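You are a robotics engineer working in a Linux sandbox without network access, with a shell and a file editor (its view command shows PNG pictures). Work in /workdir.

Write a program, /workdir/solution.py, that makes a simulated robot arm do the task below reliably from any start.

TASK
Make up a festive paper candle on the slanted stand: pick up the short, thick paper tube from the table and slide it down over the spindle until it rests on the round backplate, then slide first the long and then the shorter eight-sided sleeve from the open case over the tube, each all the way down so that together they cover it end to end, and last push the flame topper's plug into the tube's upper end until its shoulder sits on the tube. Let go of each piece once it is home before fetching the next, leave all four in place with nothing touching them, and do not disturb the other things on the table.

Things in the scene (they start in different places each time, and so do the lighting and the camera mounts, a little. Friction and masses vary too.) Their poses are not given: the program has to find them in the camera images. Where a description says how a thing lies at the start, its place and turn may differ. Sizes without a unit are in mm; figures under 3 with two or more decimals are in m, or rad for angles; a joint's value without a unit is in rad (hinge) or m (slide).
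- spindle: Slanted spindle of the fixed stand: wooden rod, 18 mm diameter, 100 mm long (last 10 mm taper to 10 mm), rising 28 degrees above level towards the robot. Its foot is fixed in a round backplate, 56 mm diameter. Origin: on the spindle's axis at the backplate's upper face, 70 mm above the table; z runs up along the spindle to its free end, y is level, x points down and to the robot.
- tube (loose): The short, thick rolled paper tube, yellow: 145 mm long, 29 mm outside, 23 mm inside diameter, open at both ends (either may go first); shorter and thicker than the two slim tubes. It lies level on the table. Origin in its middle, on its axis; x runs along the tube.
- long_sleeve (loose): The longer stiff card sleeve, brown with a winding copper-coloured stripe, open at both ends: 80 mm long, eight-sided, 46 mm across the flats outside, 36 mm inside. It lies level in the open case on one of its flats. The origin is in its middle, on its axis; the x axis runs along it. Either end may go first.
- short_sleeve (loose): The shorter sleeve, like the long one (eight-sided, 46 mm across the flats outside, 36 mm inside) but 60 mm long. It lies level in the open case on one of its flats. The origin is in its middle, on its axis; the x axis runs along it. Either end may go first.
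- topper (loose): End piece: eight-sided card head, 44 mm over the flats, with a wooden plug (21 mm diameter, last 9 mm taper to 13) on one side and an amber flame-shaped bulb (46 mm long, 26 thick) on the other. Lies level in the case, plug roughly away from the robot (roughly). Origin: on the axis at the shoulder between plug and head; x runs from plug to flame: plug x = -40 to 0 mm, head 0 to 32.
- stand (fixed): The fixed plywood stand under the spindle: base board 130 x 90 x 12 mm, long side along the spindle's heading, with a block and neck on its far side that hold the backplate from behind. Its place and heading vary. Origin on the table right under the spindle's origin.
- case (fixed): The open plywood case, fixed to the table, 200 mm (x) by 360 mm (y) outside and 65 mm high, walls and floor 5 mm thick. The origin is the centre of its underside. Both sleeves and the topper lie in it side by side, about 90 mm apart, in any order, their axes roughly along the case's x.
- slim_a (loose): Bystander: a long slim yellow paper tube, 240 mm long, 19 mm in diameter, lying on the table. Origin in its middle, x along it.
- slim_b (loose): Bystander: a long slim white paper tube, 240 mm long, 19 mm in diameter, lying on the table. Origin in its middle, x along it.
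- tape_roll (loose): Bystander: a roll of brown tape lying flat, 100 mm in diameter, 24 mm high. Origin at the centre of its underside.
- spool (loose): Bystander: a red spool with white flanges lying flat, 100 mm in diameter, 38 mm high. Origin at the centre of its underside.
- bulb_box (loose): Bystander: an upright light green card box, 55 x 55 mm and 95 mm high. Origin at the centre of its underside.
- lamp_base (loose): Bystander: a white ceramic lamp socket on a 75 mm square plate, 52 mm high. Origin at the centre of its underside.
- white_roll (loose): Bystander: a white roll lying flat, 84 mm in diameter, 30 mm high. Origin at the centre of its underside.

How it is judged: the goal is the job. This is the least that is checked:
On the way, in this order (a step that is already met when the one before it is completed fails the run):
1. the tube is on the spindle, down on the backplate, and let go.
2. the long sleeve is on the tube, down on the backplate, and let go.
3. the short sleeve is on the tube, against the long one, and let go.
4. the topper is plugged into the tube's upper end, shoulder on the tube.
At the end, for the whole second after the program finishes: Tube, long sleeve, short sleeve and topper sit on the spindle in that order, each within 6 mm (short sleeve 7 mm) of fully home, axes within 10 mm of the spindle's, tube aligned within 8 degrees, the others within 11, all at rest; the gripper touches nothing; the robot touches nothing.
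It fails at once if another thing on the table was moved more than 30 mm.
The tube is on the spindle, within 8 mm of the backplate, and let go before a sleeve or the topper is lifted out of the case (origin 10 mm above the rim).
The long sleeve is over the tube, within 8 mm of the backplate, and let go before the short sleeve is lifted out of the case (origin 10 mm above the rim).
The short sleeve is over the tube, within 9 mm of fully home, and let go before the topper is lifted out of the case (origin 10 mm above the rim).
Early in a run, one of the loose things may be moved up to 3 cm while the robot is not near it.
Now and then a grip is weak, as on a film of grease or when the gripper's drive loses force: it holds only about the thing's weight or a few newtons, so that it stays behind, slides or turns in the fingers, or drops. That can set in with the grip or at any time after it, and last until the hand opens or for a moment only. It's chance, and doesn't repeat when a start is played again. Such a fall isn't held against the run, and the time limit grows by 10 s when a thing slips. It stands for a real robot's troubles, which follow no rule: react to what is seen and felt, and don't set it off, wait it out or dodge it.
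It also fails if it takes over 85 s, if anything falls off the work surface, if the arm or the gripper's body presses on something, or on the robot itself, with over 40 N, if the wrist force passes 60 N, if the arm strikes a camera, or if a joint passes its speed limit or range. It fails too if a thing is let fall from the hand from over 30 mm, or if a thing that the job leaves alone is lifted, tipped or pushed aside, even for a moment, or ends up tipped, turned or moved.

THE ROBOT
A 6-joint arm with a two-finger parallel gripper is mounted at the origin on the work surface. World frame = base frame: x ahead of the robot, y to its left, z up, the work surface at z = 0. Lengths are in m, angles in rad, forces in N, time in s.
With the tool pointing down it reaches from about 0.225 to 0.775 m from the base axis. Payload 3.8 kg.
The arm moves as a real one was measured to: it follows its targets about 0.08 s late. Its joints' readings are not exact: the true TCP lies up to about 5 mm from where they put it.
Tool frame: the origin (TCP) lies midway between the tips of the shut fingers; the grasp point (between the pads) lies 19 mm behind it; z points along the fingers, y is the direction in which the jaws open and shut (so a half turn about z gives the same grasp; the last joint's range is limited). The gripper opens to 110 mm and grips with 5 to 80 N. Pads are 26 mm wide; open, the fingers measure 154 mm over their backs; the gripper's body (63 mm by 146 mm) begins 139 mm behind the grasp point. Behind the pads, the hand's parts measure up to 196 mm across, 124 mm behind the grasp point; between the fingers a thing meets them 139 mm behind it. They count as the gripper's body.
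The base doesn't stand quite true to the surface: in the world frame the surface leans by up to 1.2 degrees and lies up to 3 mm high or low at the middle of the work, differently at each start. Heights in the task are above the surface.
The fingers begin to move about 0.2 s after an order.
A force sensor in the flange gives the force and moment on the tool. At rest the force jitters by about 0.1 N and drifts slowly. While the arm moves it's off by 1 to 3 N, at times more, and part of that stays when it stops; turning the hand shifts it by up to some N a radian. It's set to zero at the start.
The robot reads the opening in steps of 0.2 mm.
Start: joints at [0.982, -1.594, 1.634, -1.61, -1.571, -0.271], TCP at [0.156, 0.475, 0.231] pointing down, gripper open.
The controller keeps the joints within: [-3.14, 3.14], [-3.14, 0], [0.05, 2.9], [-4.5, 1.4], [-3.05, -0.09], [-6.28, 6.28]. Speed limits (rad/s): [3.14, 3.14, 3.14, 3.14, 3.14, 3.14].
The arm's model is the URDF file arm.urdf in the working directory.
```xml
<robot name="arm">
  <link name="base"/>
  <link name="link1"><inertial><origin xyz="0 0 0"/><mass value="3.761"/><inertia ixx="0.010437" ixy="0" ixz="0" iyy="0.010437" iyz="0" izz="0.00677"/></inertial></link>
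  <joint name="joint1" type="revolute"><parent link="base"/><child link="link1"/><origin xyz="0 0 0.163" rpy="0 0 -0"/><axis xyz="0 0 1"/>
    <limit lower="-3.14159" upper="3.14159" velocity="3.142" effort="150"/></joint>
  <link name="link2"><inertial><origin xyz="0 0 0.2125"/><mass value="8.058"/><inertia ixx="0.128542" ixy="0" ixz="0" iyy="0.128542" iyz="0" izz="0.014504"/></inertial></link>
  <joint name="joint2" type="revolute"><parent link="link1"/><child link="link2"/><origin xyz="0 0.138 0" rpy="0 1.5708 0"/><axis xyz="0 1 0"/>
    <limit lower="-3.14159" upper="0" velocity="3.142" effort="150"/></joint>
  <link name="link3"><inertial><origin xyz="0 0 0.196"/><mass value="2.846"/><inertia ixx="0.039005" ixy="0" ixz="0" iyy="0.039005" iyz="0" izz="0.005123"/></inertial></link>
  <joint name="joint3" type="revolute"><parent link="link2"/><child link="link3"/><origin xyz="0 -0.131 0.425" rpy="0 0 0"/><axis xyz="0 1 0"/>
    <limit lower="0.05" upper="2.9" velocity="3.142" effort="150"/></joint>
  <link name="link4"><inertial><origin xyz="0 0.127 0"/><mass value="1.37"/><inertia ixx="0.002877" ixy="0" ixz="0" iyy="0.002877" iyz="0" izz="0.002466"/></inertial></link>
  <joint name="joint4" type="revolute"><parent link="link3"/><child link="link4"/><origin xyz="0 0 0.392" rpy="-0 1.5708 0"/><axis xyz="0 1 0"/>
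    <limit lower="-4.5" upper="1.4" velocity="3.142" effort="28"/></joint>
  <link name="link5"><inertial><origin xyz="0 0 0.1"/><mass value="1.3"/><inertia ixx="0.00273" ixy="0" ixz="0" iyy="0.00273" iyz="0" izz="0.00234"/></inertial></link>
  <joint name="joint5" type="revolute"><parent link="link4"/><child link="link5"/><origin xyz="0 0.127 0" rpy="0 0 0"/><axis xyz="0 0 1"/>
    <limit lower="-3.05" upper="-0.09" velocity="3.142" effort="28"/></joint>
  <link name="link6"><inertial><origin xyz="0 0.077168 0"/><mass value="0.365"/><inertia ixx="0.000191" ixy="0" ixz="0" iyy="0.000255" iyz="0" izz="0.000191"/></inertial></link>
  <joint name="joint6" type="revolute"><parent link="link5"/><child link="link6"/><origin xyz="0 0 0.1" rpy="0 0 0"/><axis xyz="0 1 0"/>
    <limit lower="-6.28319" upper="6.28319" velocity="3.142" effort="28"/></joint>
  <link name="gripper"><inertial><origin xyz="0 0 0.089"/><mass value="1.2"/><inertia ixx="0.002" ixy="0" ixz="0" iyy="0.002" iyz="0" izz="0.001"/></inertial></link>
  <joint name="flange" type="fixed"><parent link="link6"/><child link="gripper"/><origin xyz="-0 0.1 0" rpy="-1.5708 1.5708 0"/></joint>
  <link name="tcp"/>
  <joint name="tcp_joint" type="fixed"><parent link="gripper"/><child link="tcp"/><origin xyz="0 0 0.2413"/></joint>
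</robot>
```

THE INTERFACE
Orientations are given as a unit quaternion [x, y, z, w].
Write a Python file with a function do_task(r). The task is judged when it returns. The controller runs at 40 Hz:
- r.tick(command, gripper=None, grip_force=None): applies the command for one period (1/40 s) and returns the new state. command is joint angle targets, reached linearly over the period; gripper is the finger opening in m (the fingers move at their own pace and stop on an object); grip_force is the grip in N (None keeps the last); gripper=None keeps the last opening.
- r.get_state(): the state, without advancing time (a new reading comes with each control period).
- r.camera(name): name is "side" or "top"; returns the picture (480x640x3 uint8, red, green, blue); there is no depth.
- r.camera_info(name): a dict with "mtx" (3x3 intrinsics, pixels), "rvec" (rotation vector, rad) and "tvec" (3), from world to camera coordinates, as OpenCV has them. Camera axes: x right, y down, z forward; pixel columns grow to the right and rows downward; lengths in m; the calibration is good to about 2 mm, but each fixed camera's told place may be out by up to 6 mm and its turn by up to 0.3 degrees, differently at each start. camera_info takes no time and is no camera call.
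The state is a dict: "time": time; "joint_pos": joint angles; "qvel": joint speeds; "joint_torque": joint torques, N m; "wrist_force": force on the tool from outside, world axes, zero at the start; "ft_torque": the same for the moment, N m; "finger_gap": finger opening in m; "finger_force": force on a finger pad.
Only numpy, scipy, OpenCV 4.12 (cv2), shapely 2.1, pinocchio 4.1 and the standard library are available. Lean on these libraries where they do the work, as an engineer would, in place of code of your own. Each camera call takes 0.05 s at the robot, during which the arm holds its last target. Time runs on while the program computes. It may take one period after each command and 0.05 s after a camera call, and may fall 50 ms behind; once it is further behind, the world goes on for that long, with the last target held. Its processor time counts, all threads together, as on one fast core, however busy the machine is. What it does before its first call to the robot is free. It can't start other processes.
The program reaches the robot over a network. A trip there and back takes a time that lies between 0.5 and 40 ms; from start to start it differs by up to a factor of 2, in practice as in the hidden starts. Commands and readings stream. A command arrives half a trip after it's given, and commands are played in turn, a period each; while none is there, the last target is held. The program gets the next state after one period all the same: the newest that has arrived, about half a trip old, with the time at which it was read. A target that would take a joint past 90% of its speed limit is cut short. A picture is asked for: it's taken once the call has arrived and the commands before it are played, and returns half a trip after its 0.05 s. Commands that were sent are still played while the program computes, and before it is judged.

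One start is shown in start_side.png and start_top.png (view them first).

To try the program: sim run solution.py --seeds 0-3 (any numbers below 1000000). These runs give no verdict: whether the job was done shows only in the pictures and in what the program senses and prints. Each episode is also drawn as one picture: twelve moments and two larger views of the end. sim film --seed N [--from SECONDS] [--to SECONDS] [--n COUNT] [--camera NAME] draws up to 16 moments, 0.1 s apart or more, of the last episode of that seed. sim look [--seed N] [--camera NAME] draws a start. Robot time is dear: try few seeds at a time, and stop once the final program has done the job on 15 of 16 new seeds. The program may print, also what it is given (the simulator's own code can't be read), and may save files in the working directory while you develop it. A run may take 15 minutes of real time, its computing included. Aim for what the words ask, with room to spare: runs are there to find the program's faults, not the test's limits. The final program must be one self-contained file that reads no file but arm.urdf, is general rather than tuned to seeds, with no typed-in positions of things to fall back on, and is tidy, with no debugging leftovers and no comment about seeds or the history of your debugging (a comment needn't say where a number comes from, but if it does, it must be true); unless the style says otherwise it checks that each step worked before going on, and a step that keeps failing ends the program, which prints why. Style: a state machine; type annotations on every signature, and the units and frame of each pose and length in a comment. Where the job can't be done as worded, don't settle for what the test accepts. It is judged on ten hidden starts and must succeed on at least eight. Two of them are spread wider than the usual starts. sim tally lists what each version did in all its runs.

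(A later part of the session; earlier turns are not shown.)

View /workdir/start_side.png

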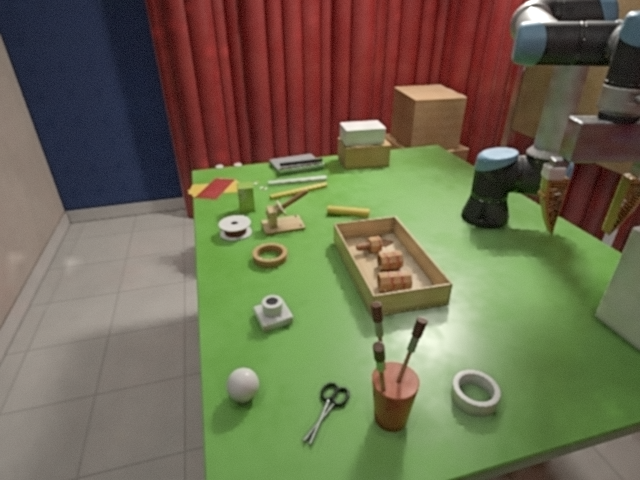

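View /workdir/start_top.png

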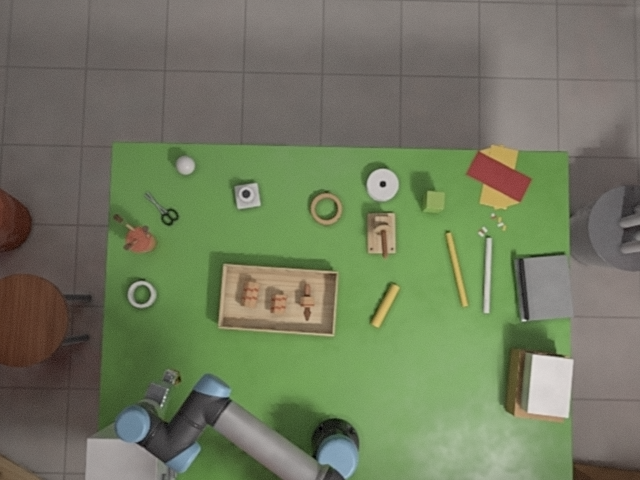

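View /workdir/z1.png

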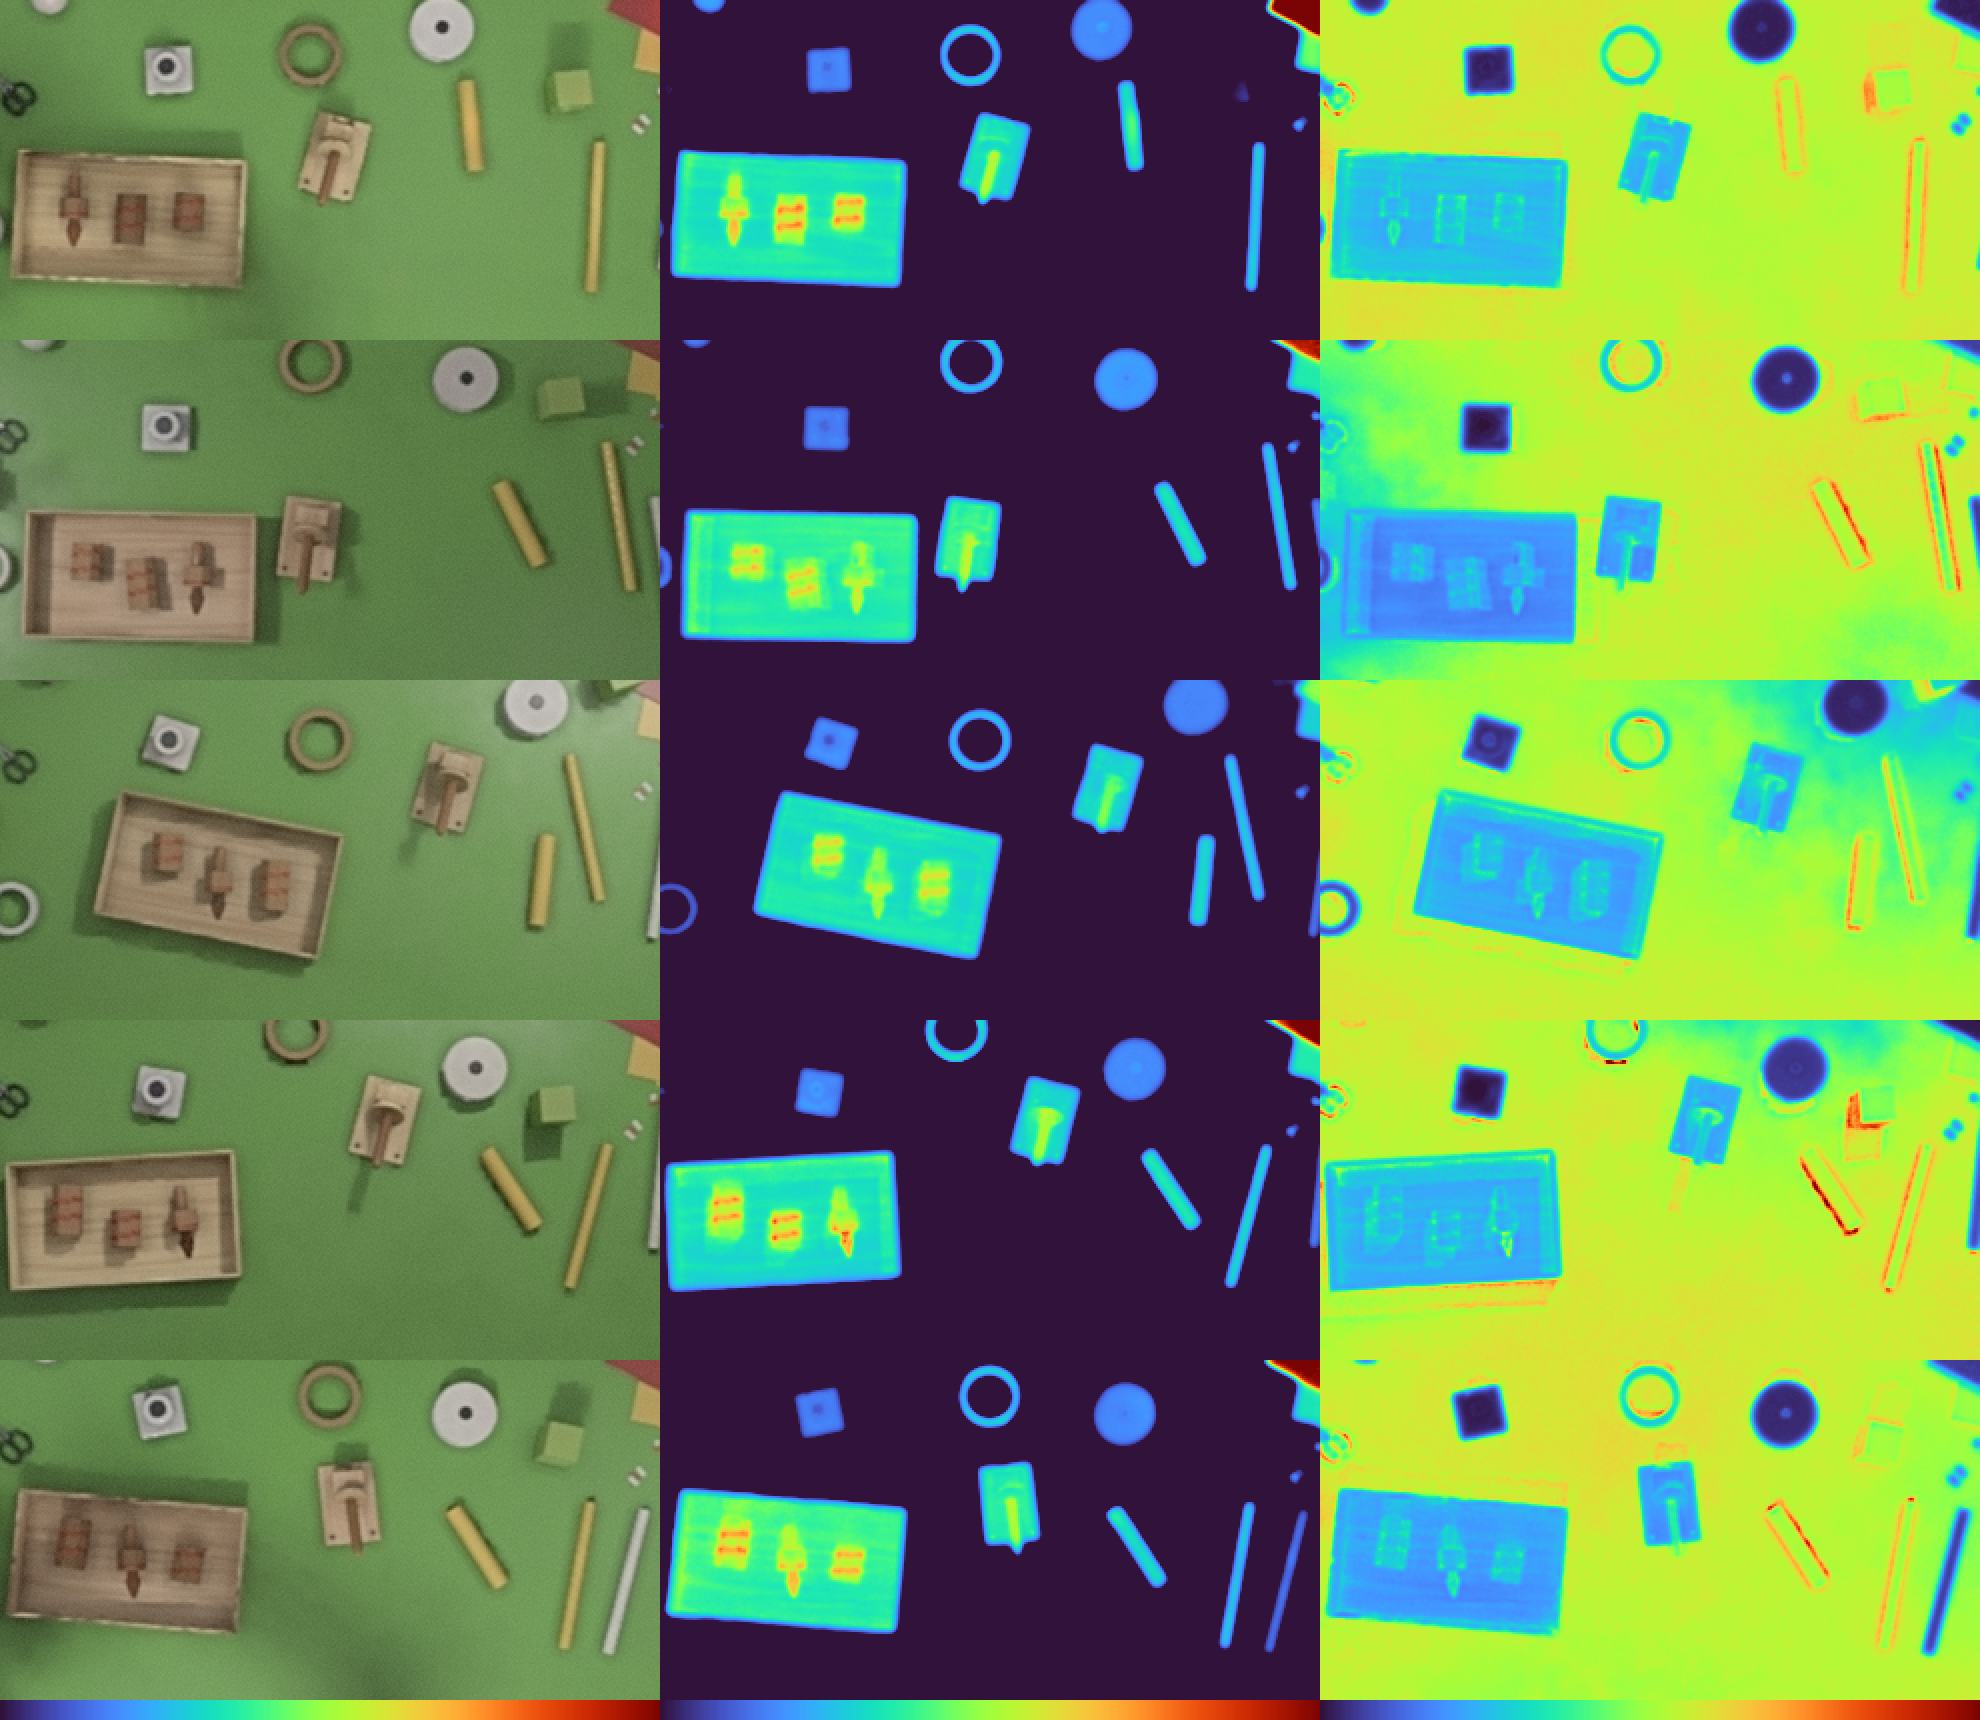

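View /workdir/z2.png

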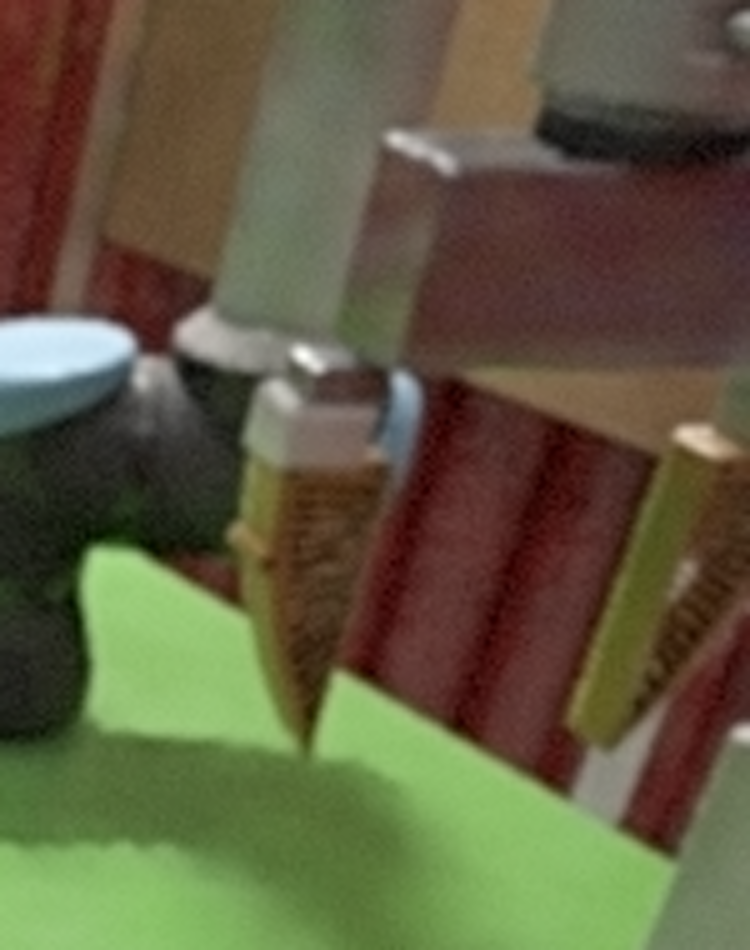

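```bash
cd /workdir; cat > p_head.py <<'E'
from __future__ import annotations

from dataclasses import dataclass
from enum import Enum, auto
from typing import Any, Callable, Sequence

import cv2
import numpy as np
import pinocchio as pin
from scipy.optimize import least_squares

Array = np.ndarray
Pose = pin.SE3
Solid = Sequence[Array]  # convex parts, each given by its corners (m, the thing's own frame)

cv2.setNumThreads(1)


class StepFailed(Exception):
    """A step cannot be completed; the message says why."""


# ---------------------------------------------------------------- geometry

def pose(x: float = 0.0, y: float = 0.0, z: float = 0.0,
         roll: float = 0.0, pitch: float = 0.0, yaw: float = 0.0) -> Pose:
    """A pose from a place (m) and roll, pitch and yaw (rad) in its parent frame."""
    return Pose(pin.rpy.rpyToMatrix(roll, pitch, yaw), np.array([x, y, z], float))


def transform(frame: Pose, points: Array) -> Array:
    """Points (n x 3, m) given in `frame`, expressed in its parent frame."""
    return points @ frame.rotation.T + frame.translation


def shifted(frame: Pose, offset: Sequence[float]) -> Pose:
    """`frame` moved by `offset` (m, its parent frame)."""
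    return pose(*offset) * frame


def heading(frame: Pose) -> float:
    """Direction (rad, about the parent's z) of the frame's x axis."""
    return float(np.arctan2(frame.rotation[1, 0], frame.rotation[0, 0]))


def lathe(*rings: tuple[float, float], sides: int = 16) -> Array:
    """Corners of a convex part about the x axis; a ring is (x, width over the flats) in m."""
    angles = (np.arange(sides) + 0.5) * 2 * np.pi / sides
    scale = 0.5 / np.cos(np.pi / sides)
    return np.array([(x, scale * width * np.cos(a), scale * width * np.sin(a))
                     for x, width in rings for a in angles])


def box(xs: tuple[float, float], ys: tuple[float, float], zs: tuple[float, float]) -> Array:
    """Corners of a box with the given extents (m)."""
    return np.array([(x, y, z) for x in xs for y in ys for z in zs])


@dataclass(frozen=True, eq=False)
class Piece:
    """One piece of the candle. Lengths in m, in the piece's frame unless stated."""
    name: str
    solid: Solid
    width: float   # between the pads; twice the height of its axis when it lies
    grip_x: float  # where it is gripped
    nose_x: float  # the end that goes first
    home_x: float  # its origin when home, spindle frame
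    mouth_x: float  # the free end of what it slides onto or into, spindle frame
    rest_z: float  # its axis when it hangs there by its weight, spindle frame


TUBE = Piece("tube", [lathe((-0.0725, 0.029), (0.0725, 0.029))],
             0.029, 0.0, -0.0725, 0.0725, 0.100, -0.0025)
LONG_SLEEVE = Piece("long sleeve", [lathe((-0.04, 0.046), (0.04, 0.046), sides=8)],
                    0.046, 0.0, -0.040, 0.040, 0.145, -0.006)
SHORT_SLEEVE = Piece("short sleeve", [lathe((-0.03, 0.046), (0.03, 0.046), sides=8)],
                     0.046, 0.0, -0.030, 0.110, 0.145, -0.006)
TOPPER = Piece("topper", [lathe((-0.04, 0.013), (-0.031, 0.021), (0.0, 0.021)),
                          lathe((0.0, 0.044), (0.032, 0.044), sides=8),
                          lathe((0.032, 0.014), (0.046, 0.026), (0.058, 0.022), (0.078, 0.004))],
               0.044, 0.017, -0.040, 0.145, 0.145, -0.0035)
PIECES = (TUBE, LONG_SLEEVE, SHORT_SLEEVE, TOPPER)

SPINDLE_ON_STAND = pose(z=0.070, pitch=-np.radians(28))  # spindle frame in the stand frame
SPINDLE_WIDTH = 0.018  # m
SPINDLE = lathe((0.0, SPINDLE_WIDTH), (0.09, SPINDLE_WIDTH), (0.1, 0.01))  # m, spindle frame
BOARD = box((-0.065, 0.065), (-0.045, 0.045), (0.0, 0.012))  # m, stand frame
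CASE = box((-0.1, 0.1), (-0.18, 0.18), (0.0, 0.065))  # m, case frame
CASE_FLOOR = 0.005  # m above the table
E
cat > p_vis.py <<'E'
from p_head import *
# ---------------------------------------------------------------- vision

Window = tuple[slice, slice]  # rows and columns of a picture


class Camera:
    """Pinhole model of a fixed camera."""

    def __init__(self, info: dict[str, Array]) -> None:
        self.matrix = np.asarray(info["mtx"], float)
        self.rotation = cv2.Rodrigues(np.asarray(info["rvec"], float))[0]
        self.centre = -self.rotation.T @ np.ravel(info["tvec"])  # m, world

    def project(self, points: Array) -> Array:
        """Pixels (column, row) of points (m, world)."""
        rays = (points - self.centre) @ (self.matrix @ self.rotation).T
        return rays[..., :2] / rays[..., 2:]

    def point_at(self, pixel: Sequence[float], height: float) -> Array:
        """The point (m, world) seen at `pixel` that lies at world z = `height` (m)."""
        ray = np.linalg.solve(self.matrix @ self.rotation, [*pixel, 1.0])
        return self.centre + ray * (height - self.centre[2]) / ray[2]

    def window(self, solid: Solid, frame: Pose, margin: int) -> Window:
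        """The part of the picture around a solid at `frame` (world), `margin` pixels wider."""
        pixels = self.project(transform(frame, np.vstack(solid)))
        low = np.clip(np.floor(pixels.min(0)) - margin, 0, (638, 478)).astype(int)
        high = np.clip(np.ceil(pixels.max(0)) + margin + 1, low + 2, (640, 480)).astype(int)
        return slice(low[1], high[1]), slice(low[0], high[0])

    def outline(self, solid: Solid, frame: Pose, window: Window) -> Array:
        """The share (0 to 1) of each pixel of `window` that a solid at `frame` (world) covers."""
        rows, columns = window
        size, zoom = (columns.stop - columns.start, rows.stop - rows.start), 4
        canvas = np.zeros((size[1] * zoom, size[0] * zoom), np.uint8)
        for part in solid:
            pixels = self.project(transform(frame, part)) - (columns.start, rows.start)
            corners = np.round(((pixels + 0.5) * zoom - 0.5) * 256).astype(np.int32)
            cv2.fillConvexPoly(canvas, cv2.convexHull(corners), 255, cv2.LINE_AA, shift=8)
        cover = cv2.resize(canvas, size, interpolation=cv2.INTER_AREA).astype(np.float32) / 255
        return cv2.GaussianBlur(cover, (0, 0), 0.7)


def ramp(values: Array, low: float, high: float) -> Array:
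    """0 below `low`, 1 above `high`, linear between."""
    return np.clip((values - low) / (high - low), 0, 1).astype(np.float32)


def hues(picture: Array) -> tuple[Array, Array]:
    """Redness and yellowness of each pixel, as log ratios, which shadows hardly change."""
    logs = np.log(cv2.GaussianBlur(picture.astype(np.float32), (0, 0), 0.5) + 4)
    return logs[..., 0] - logs[..., 1], logs[..., 1] - logs[..., 2]


def minimise(residual: Callable[[Array], Array], steps: Sequence[float]) -> Array:
    """Least-squares parameters near zero; `steps` are changes just visible in a picture."""
    scale = np.asarray(steps)

    def slopes(values: Array) -> Array:
        return np.stack([(residual(values + d) - residual(values - d)) / (2 * d.sum())
                         for d in np.diag(scale)], 1)

    return least_squares(residual, np.zeros(len(scale)), slopes, x_scale=5 * scale,
                         ftol=1e-3, max_nfev=15).x


def search(camera: Camera, evidence: Array, solid: Solid, height: float,
           turn: float) -> tuple[Pose, float]:
    """Pose (world) and match (1 is perfect) of a level solid seen from above.

    `evidence` is 1 where a pixel has the solid's colour, `height` is the world z (m) of its
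    origin, and `turn` (rad) is the turn about z after which it looks the same.
    """
    area = camera.window([WORK_AREA], pose(), 0)
    middle = WORK_AREA.mean(0) + (0, 0, height)
    guesses = []
    for yaw in np.arange(0, turn, np.radians(10)):
        frame = pose(*middle, yaw=yaw)
        window = camera.window(solid, frame, 5)
        inside = camera.outline(solid, frame, window)
        template = (2 * inside - cv2.dilate(inside, np.ones((7, 7)))) / inside.sum()
        _, score, _, corner = cv2.minMaxLoc(
            cv2.matchTemplate(evidence[area], template, cv2.TM_CCORR))
        pixel = camera.project(middle) + corner + (area[1].start - window[1].start,
                                                   area[0].start - window[0].start)
        guesses.append((score, pose(*camera.point_at(pixel, height), yaw=yaw)))
    guesses.sort(key=lambda guess: -guess[0])
    fits = [fit(camera, evidence, solid, frame, ("x", "y", "yaw")) for _, frame in guesses[:3]]
    return max(fits, key=lambda result: result[1])


def fit(camera: Camera, evidence: Array, solid: Solid, guess: Pose, freedoms: Sequence[str],
        hidden: Solid = ()) -> tuple[Pose, float]:
    """Refine `guess` (world) in the named freedoms of its own frame; gives pose and match.

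    Pixels covered by `hidden` (m, world) are left out.
    """
    window = camera.window(solid, guess, 8)
    seen = evidence[window]
    weight = 1 - camera.outline(hidden, pose(), window)

    def placed(values: Array) -> Pose:
        return guess * pose(**dict(zip(freedoms, values)))

    def residual(values: Array) -> Array:
        return (weight * (camera.outline(solid, placed(values), window) - seen)).ravel()

    frame = placed(minimise(residual, [0.001 if len(name) == 1 else 0.02 for name in freedoms]))
    inside = camera.outline(solid, frame, window)
    near = weight * cv2.dilate(inside, np.ones((7, 7)))
    return frame, float(1 - (near * (inside - seen) ** 2).sum() / ((near * inside ** 2).sum() + 1e-6))
WORK_AREA = box((0.15, 0.9), (-0.55, 0.65), (0.0, 0.0))
E
cat > t1.py <<'E'
from p_vis import *
import pickle,time
D=[pickle.load(open(f'data/s{s}.pkl','rb')) for s in range(4)]
tiles=[]
for s in range(28):
    if s<4: cam=Camera(D[s]['top_info']);im=np.mean(D[s]['top'],0)
    else: cam=Camera(D[2]['top_info']);im=cv2.imread(f'looks/top_{s}.png')[...,::-1]
    t=time.process_time()
    red,yel=hues(im); area=cam.window([WORK_AREA],pose(),0)
    g=np.median(red[area])
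    case,m1=search(cam,ramp(red,g+.15,g+.45),[CASE],0,np.pi)
    w=cam.window([CASE],case,0); ins=cam.outline([CASE],case,w)>.9
    wood=np.median(red[w][ins]); wy=np.median(yel[w][ins])
    ev=ramp(red,g+.1,wood-.05)
    st,m2=search(cam,ev*(1-cam.outline([CASE],case,(slice(0,480),slice(0,640)))),[BOARD],0,np.pi)
    if st.rotation[0,0]>0: st=st*pose(yaw=np.pi)
    sp=transform(SPINDLE_ON_STAND,SPINDLE)
    st,m2=fit(cam,ev,[BOARD,sp],st,('x','y','yaw'))
    cop=ramp(red,wood+.03,wood+.13)
    s2,m=fit(cam,cop,[transform(SPINDLE_ON_STAND,SPINDLE)],st,('x','y','yaw'))
    d=st.inverse()*s2
    out=[([CASE],case),([BOARD,sp],st)];ms=[m1,m2]
    for p in PIECES:
        e=cop if p is not TUBE else ramp(red,g+.1,wood-.12)*ramp(yel,wy+.08,wy+.2)
        f,m=search(cam,e,p.solid,p.width/2+(.005 if p is not TUBE else 0),np.pi*(2 if p is TOPPER else 1));out.append((p.solid,f));ms.append(m)
    print(s,np.round([g,wood,wy],2),np.round(ms,2),st.translation[:2].round(3),round(np.degrees(heading(st))%360-180),(d.translation[:2]*1e3).round(1),round(np.degrees(heading(d)),1),out[2][1].translation[:2].round(2),case.translation[:2].round(2),round(time.process_time()-t,2))
    v=cv2.resize(im.astype(np.uint8),None,fx=3,fy=3,interpolation=cv2.INTER_CUBIC)
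    for so,f in out:
        for part in so: cv2.polylines(v,[cv2.convexHull(((cam.project(transform(f,part))+.5)*3*16-8).astype(np.int32))],True,(0,0,255),1,cv2.LINE_AA,4)
    tiles.append(v[180*3:340*3,160*3:470*3])
cv2.imwrite('z1.png',np.vstack([np.hstack(tiles[i:i+2]) for i in (0,2,12)])[...,::-1])
E
OMP_NUM_THREADS=1 python3 t1.py
```

View /workdir/z1.png

```text
0 [-0.3   0.14  0.21] [0.99 0.99 0.97 0.9  0.93 0.92] [ 0.653 -0.12 ] -17 [-3.5  1.5] -0.8 [ 0.47 -0.33] [0.5  0.41] 0.4
1 [-0.3   0.12  0.26] [0.98 0.99 0.96 0.98 0.96 0.98] [ 0.598 -0.   ] 16 [-8.7  0.3] -0.1 [ 0.41 -0.2 ] [0.45 0.29] 0.39
2 [-0.3   0.15  0.23] [0.99 0.99 0.97 0.87 0.93 0.88] [ 0.651 -0.072] -14 [-9.8  1.2] 0.0 [ 0.47 -0.33] [0.47 0.18] 0.42
3 [-0.31  0.15  0.23] [0.99 0.99 0.99 0.77 0.9  0.83] [ 0.502 -0.113] 3 [-9.1  0.2] 1.1 [ 0.66 -0.27] [0.46 0.36] 0.4
4 [-0.3   0.14  0.26] [0.99 0.99 0.98 0.93 0.96 0.92] [0.614 0.011] -15 [-1.4 -1.4] 0.6 [ 0.67 -0.21] [0.51 0.34] 0.4
5 [-0.3   0.16  0.21] [1.   0.99 0.99 0.72 0.82 0.74] [ 0.699 -0.01 ] -6 [-4.3  1.6] -0.3 [ 0.47 -0.23] [0.55 0.27] 0.38
6 [-0.29  0.16  0.25] [0.99 0.99 0.99 0.66 0.83 0.72] [0.633 0.019] -4 [-1.7  0.2] -0.6 [ 0.58 -0.25] [0.54 0.3 ] 0.31
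7 [-0.31  0.19  0.22] [1.   0.99 0.99 0.72 0.76 0.69] [ 0.572 -0.086] -10 [-10.2  -2.1] 3.4 [ 0.54 -0.38] [0.5  0.37] 0.26
8 [-0.29  0.16  0.24] [0.99 0.99 0.99 0.82 0.92 0.82] [ 0.62  -0.131] 9 [-1.  -0.3] -0.0 [ 0.39 -0.3 ] [0.53 0.24] 0.26
9 [-0.3   0.12  0.23] [0.98 0.99 0.97 0.92 0.95 0.91] [ 0.67  -0.006] 11 [-4.9  0.4] -1.0 [ 0.61 -0.22] [0.56 0.3 ] 0.27
10 [-0.29  0.13  0.22] [0.98 1.   0.98 0.85 0.95 0.86] [ 0.615 -0.084] -13 [-1.3  1.2] -1.1 [ 0.68 -0.18] [0.63 0.28] 0.27
11 [-0.31  0.14  0.25] [0.99 0.99 0.99 0.92 0.93 0.88] [ 0.673 -0.154] -15 [-2.9 -2.2] 1.2 [ 0.64 -0.3 ] [0.42 0.22] 0.27
12 [-0.3   0.12  0.24] [0.99 0.99 0.96 0.92 0.93 0.93] [ 0.698 -0.129] -11 [-5.7 -0.1] -0.0 [ 0.59 -0.21] [0.53 0.23] 0.28
13 [-0.28  0.16  0.19] [0.99 0.99 0.99 0.72 0.8  0.67] [0.544 0.053] -7 [-5.1  2. ] -1.2 [ 0.57 -0.29] [0.48 0.32] 0.27
14 [-0.3   0.14  0.21] [0.99 0.99 0.97 0.86 0.94 0.88] [0.556 0.036] 12 [-8.9 -0.9] -1.5 [ 0.63 -0.15] [0.49 0.39] 0.27
15 [-0.28  0.13  0.23] [0.98 0.99 0.99 0.71 0.88 0.79] [ 0.695 -0.172] -16 [-7.   1.8] -3.4 [ 0.55 -0.32] [0.55 0.2 ] 0.26
16 [-0.31  0.13  0.24] [0.99 0.99 0.96 0.87 0.91 0.9 ] [ 0.624 -0.022] -4 [-7.1 -0.7] -0.7 [ 0.45 -0.31] [0.51 0.28] 0.27
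17 [-0.29  0.12  0.22] [0.98 0.99 0.98 0.75 0.87 0.77] [ 0.631 -0.075] -5 [-3.1  0.9] -0.8 [ 0.53 -0.26] [0.54 0.26] 0.34
18 [-0.29  0.18  0.22] [0.99 0.99 0.99 0.7  0.87 0.75] [ 0.669 -0.029] -15 [-3.9 -0.7] 0.3 [ 0.6 -0.3] [0.54 0.31] 0.43
19 [-0.3   0.12  0.26] [0.98 0.99 0.98 0.84 0.9  0.84] [0.646 0.052] -14 [-8.1 -0.1] 0.3 [ 0.52 -0.15] [0.42 0.31] 0.41
20 [-0.3   0.14  0.23] [0.99 0.99 0.99 0.85 0.89 0.84] [ 0.578 -0.068] 2 [-1.2  0.7] -0.5 [ 0.67 -0.17] [0.51 0.19] 0.39
21 [-0.3   0.1   0.24] [0.96 0.99 0.97 0.9  0.93 0.89] [ 0.607 -0.014] -12 [-9.7  2.9] -0.5 [ 0.52 -0.18] [0.59 0.27] 0.41
22 [-0.3   0.15  0.23] [0.99 0.99 0.96 0.86 0.93 0.9 ] [ 0.584 -0.081] 6 [-10.4   0.9] -0.3 [ 0.51 -0.39] [0.54 0.2 ] 0.46
23 [-0.3   0.13  0.25] [0.99 0.99 0.98 0.94 0.97 0.91] [ 0.706 -0.07 ] -14 [-10.4  -0.1] 0.1 [ 0.6  -0.27] [0.54 0.35] 0.44
24 [-0.3   0.14  0.23] [0.99 1.   0.98 0.92 0.94 0.91] [ 0.685 -0.18 ] -1 [-8.5  0.1] -0.6 [ 0.6  -0.33] [0.59 0.22] 0.42
25 [-0.3   0.13  0.22] [0.98 0.99 0.99 0.72 0.83 0.79] [ 0.721 -0.042] -3 [-2.8  0.8] -2.5 [ 0.48 -0.38] [0.47 0.3 ] 0.46
26 [-0.3   0.17  0.22] [0.99 0.99 0.99 0.9  0.88 0.84] [ 0.635 -0.011] 7 [-1.5  1. ] -1.0 [ 0.57 -0.22] [0.53 0.34] 0.43
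27 [-0.31  0.16  0.24] [1.   0.99 0.99 0.93 0.95 0.93] [ 0.684 -0.037] -7 [-7.2  1.2] -0.5 [ 0.56 -0.32] [0.51 0.3 ] 0.44
```

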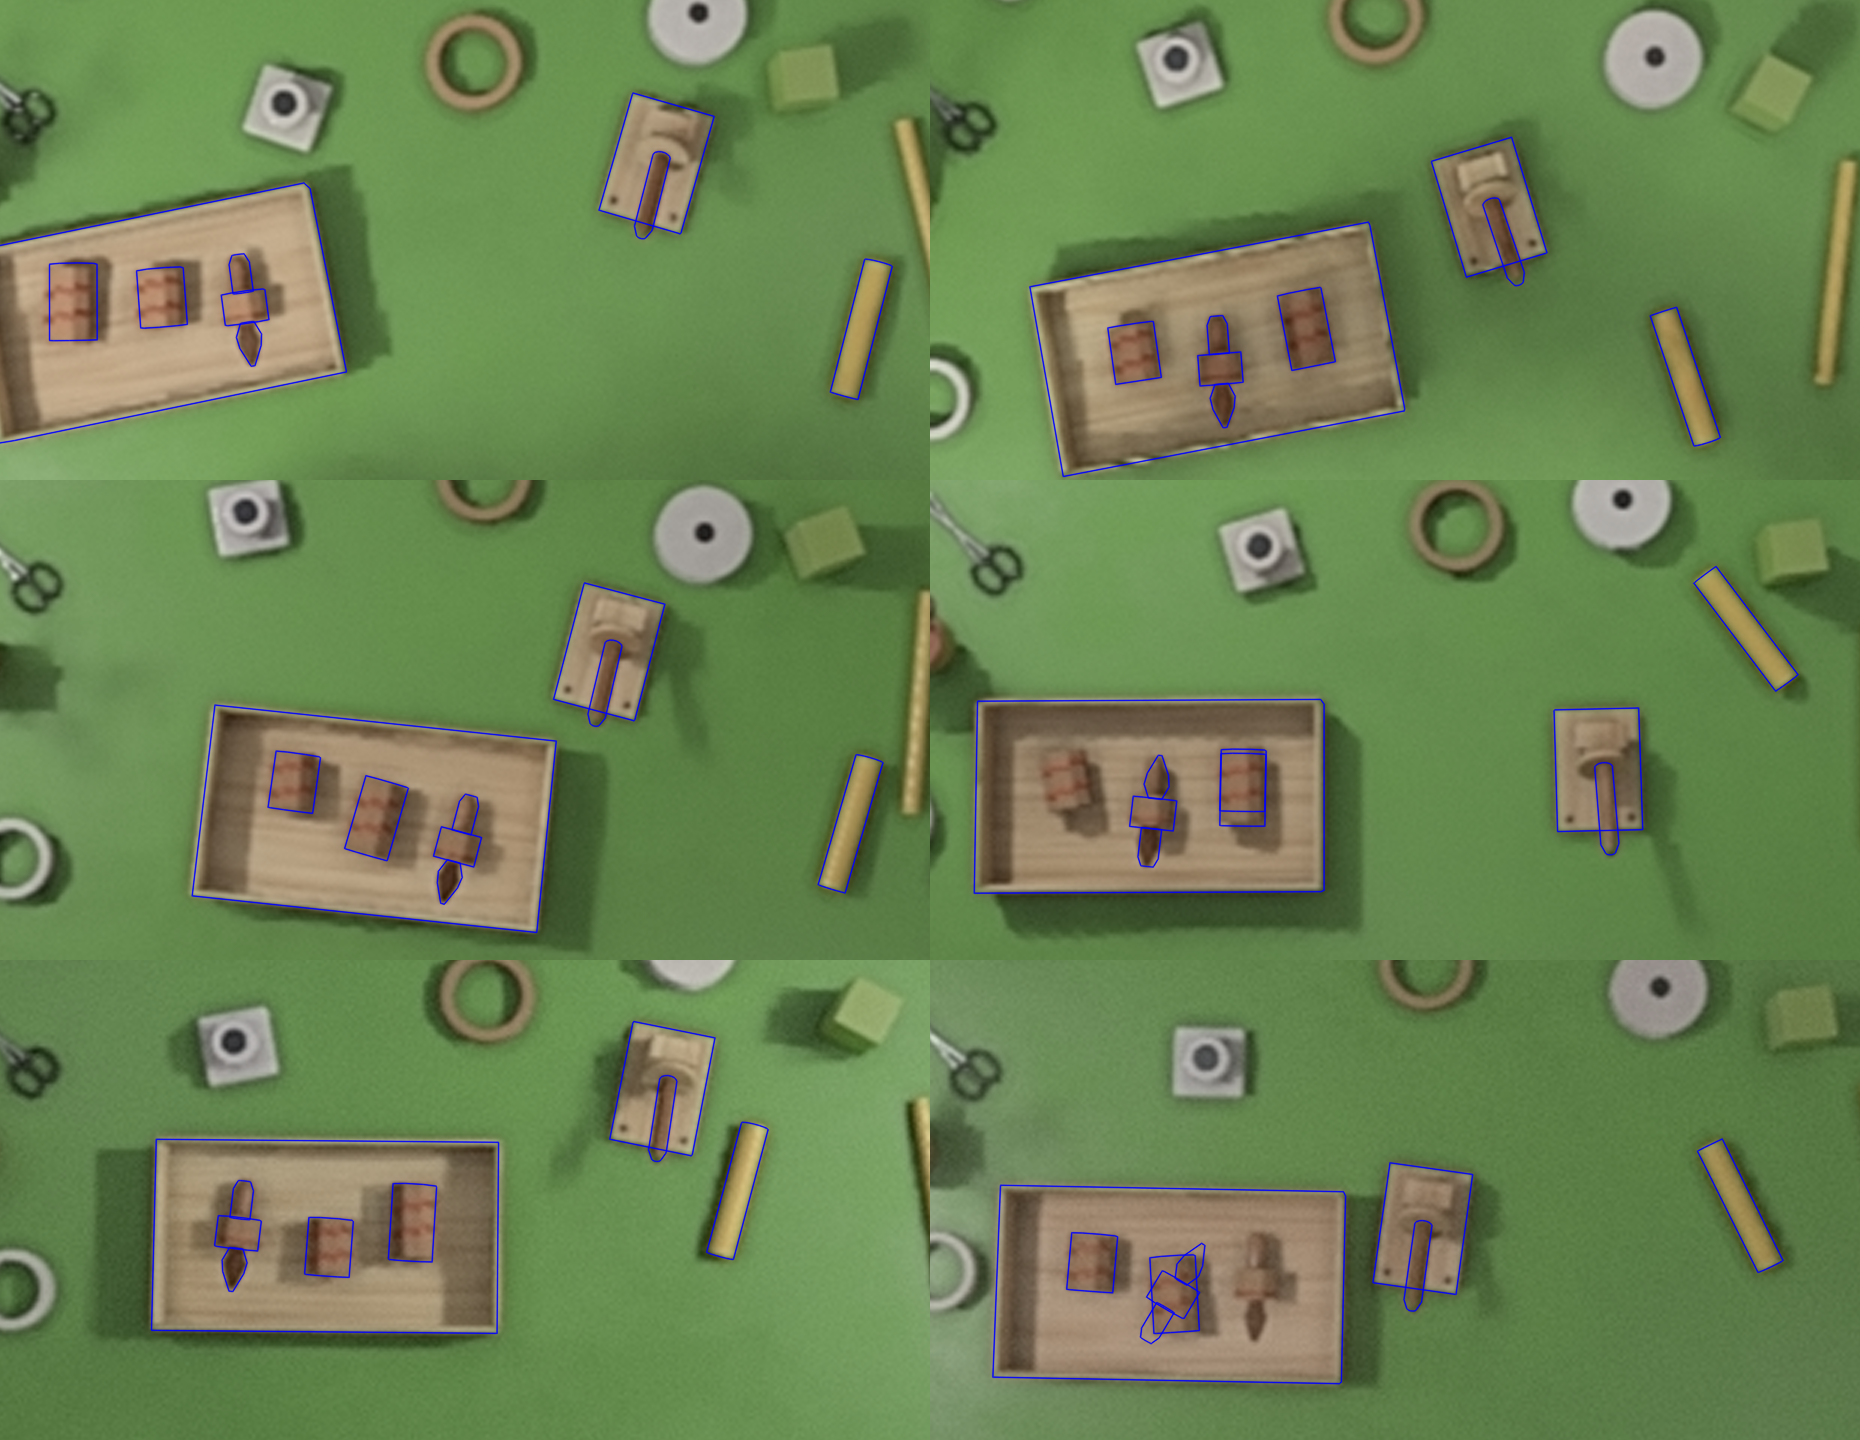

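```bash
cd /workdir; cat > v3.py <<'E'
from p_vis import *
import pickle
D=[pickle.load(open(f'data/s{s}.pkl','rb')) for s in range(4)]
rows=[]
for s in (1,3,5,6,7,13,18,25):
    if s<4: cam=Camera(D[s]['top_info']);im=np.mean(D[s]['top'],0)
    else: cam=Camera(D[2]['top_info']);im=cv2.imread(f'looks/top_{s}.png')[...,::-1]
    red,yel=hues(im);g=-.3
    case,m1=search(cam,ramp(red,g+.15,g+.45),[CASE],0,np.pi)
    c=cam.project(case.translation).astype(int);w=(slice(c[1]-28,c[1]+28),slice(c[0]-55,c[0]+55))
    r=[im[w][...,::-1].astype(np.uint8)]
    for k in (0,.5,1):
        f=(red-k*yel)[w];f=f-np.median(f)
        r.append(cv2.applyColorMap((ramp(f,-.05,.2)*255).astype(np.uint8),cv2.COLORMAP_TURBO))
    rows.append(np.hstack(r))
cv2.imwrite('z1.png',cv2.resize(np.vstack(rows),None,fx=4,fy=4,interpolation=cv2.INTER_NEAREST))
E
python3 v3.py
```

View /workdir/z1.png

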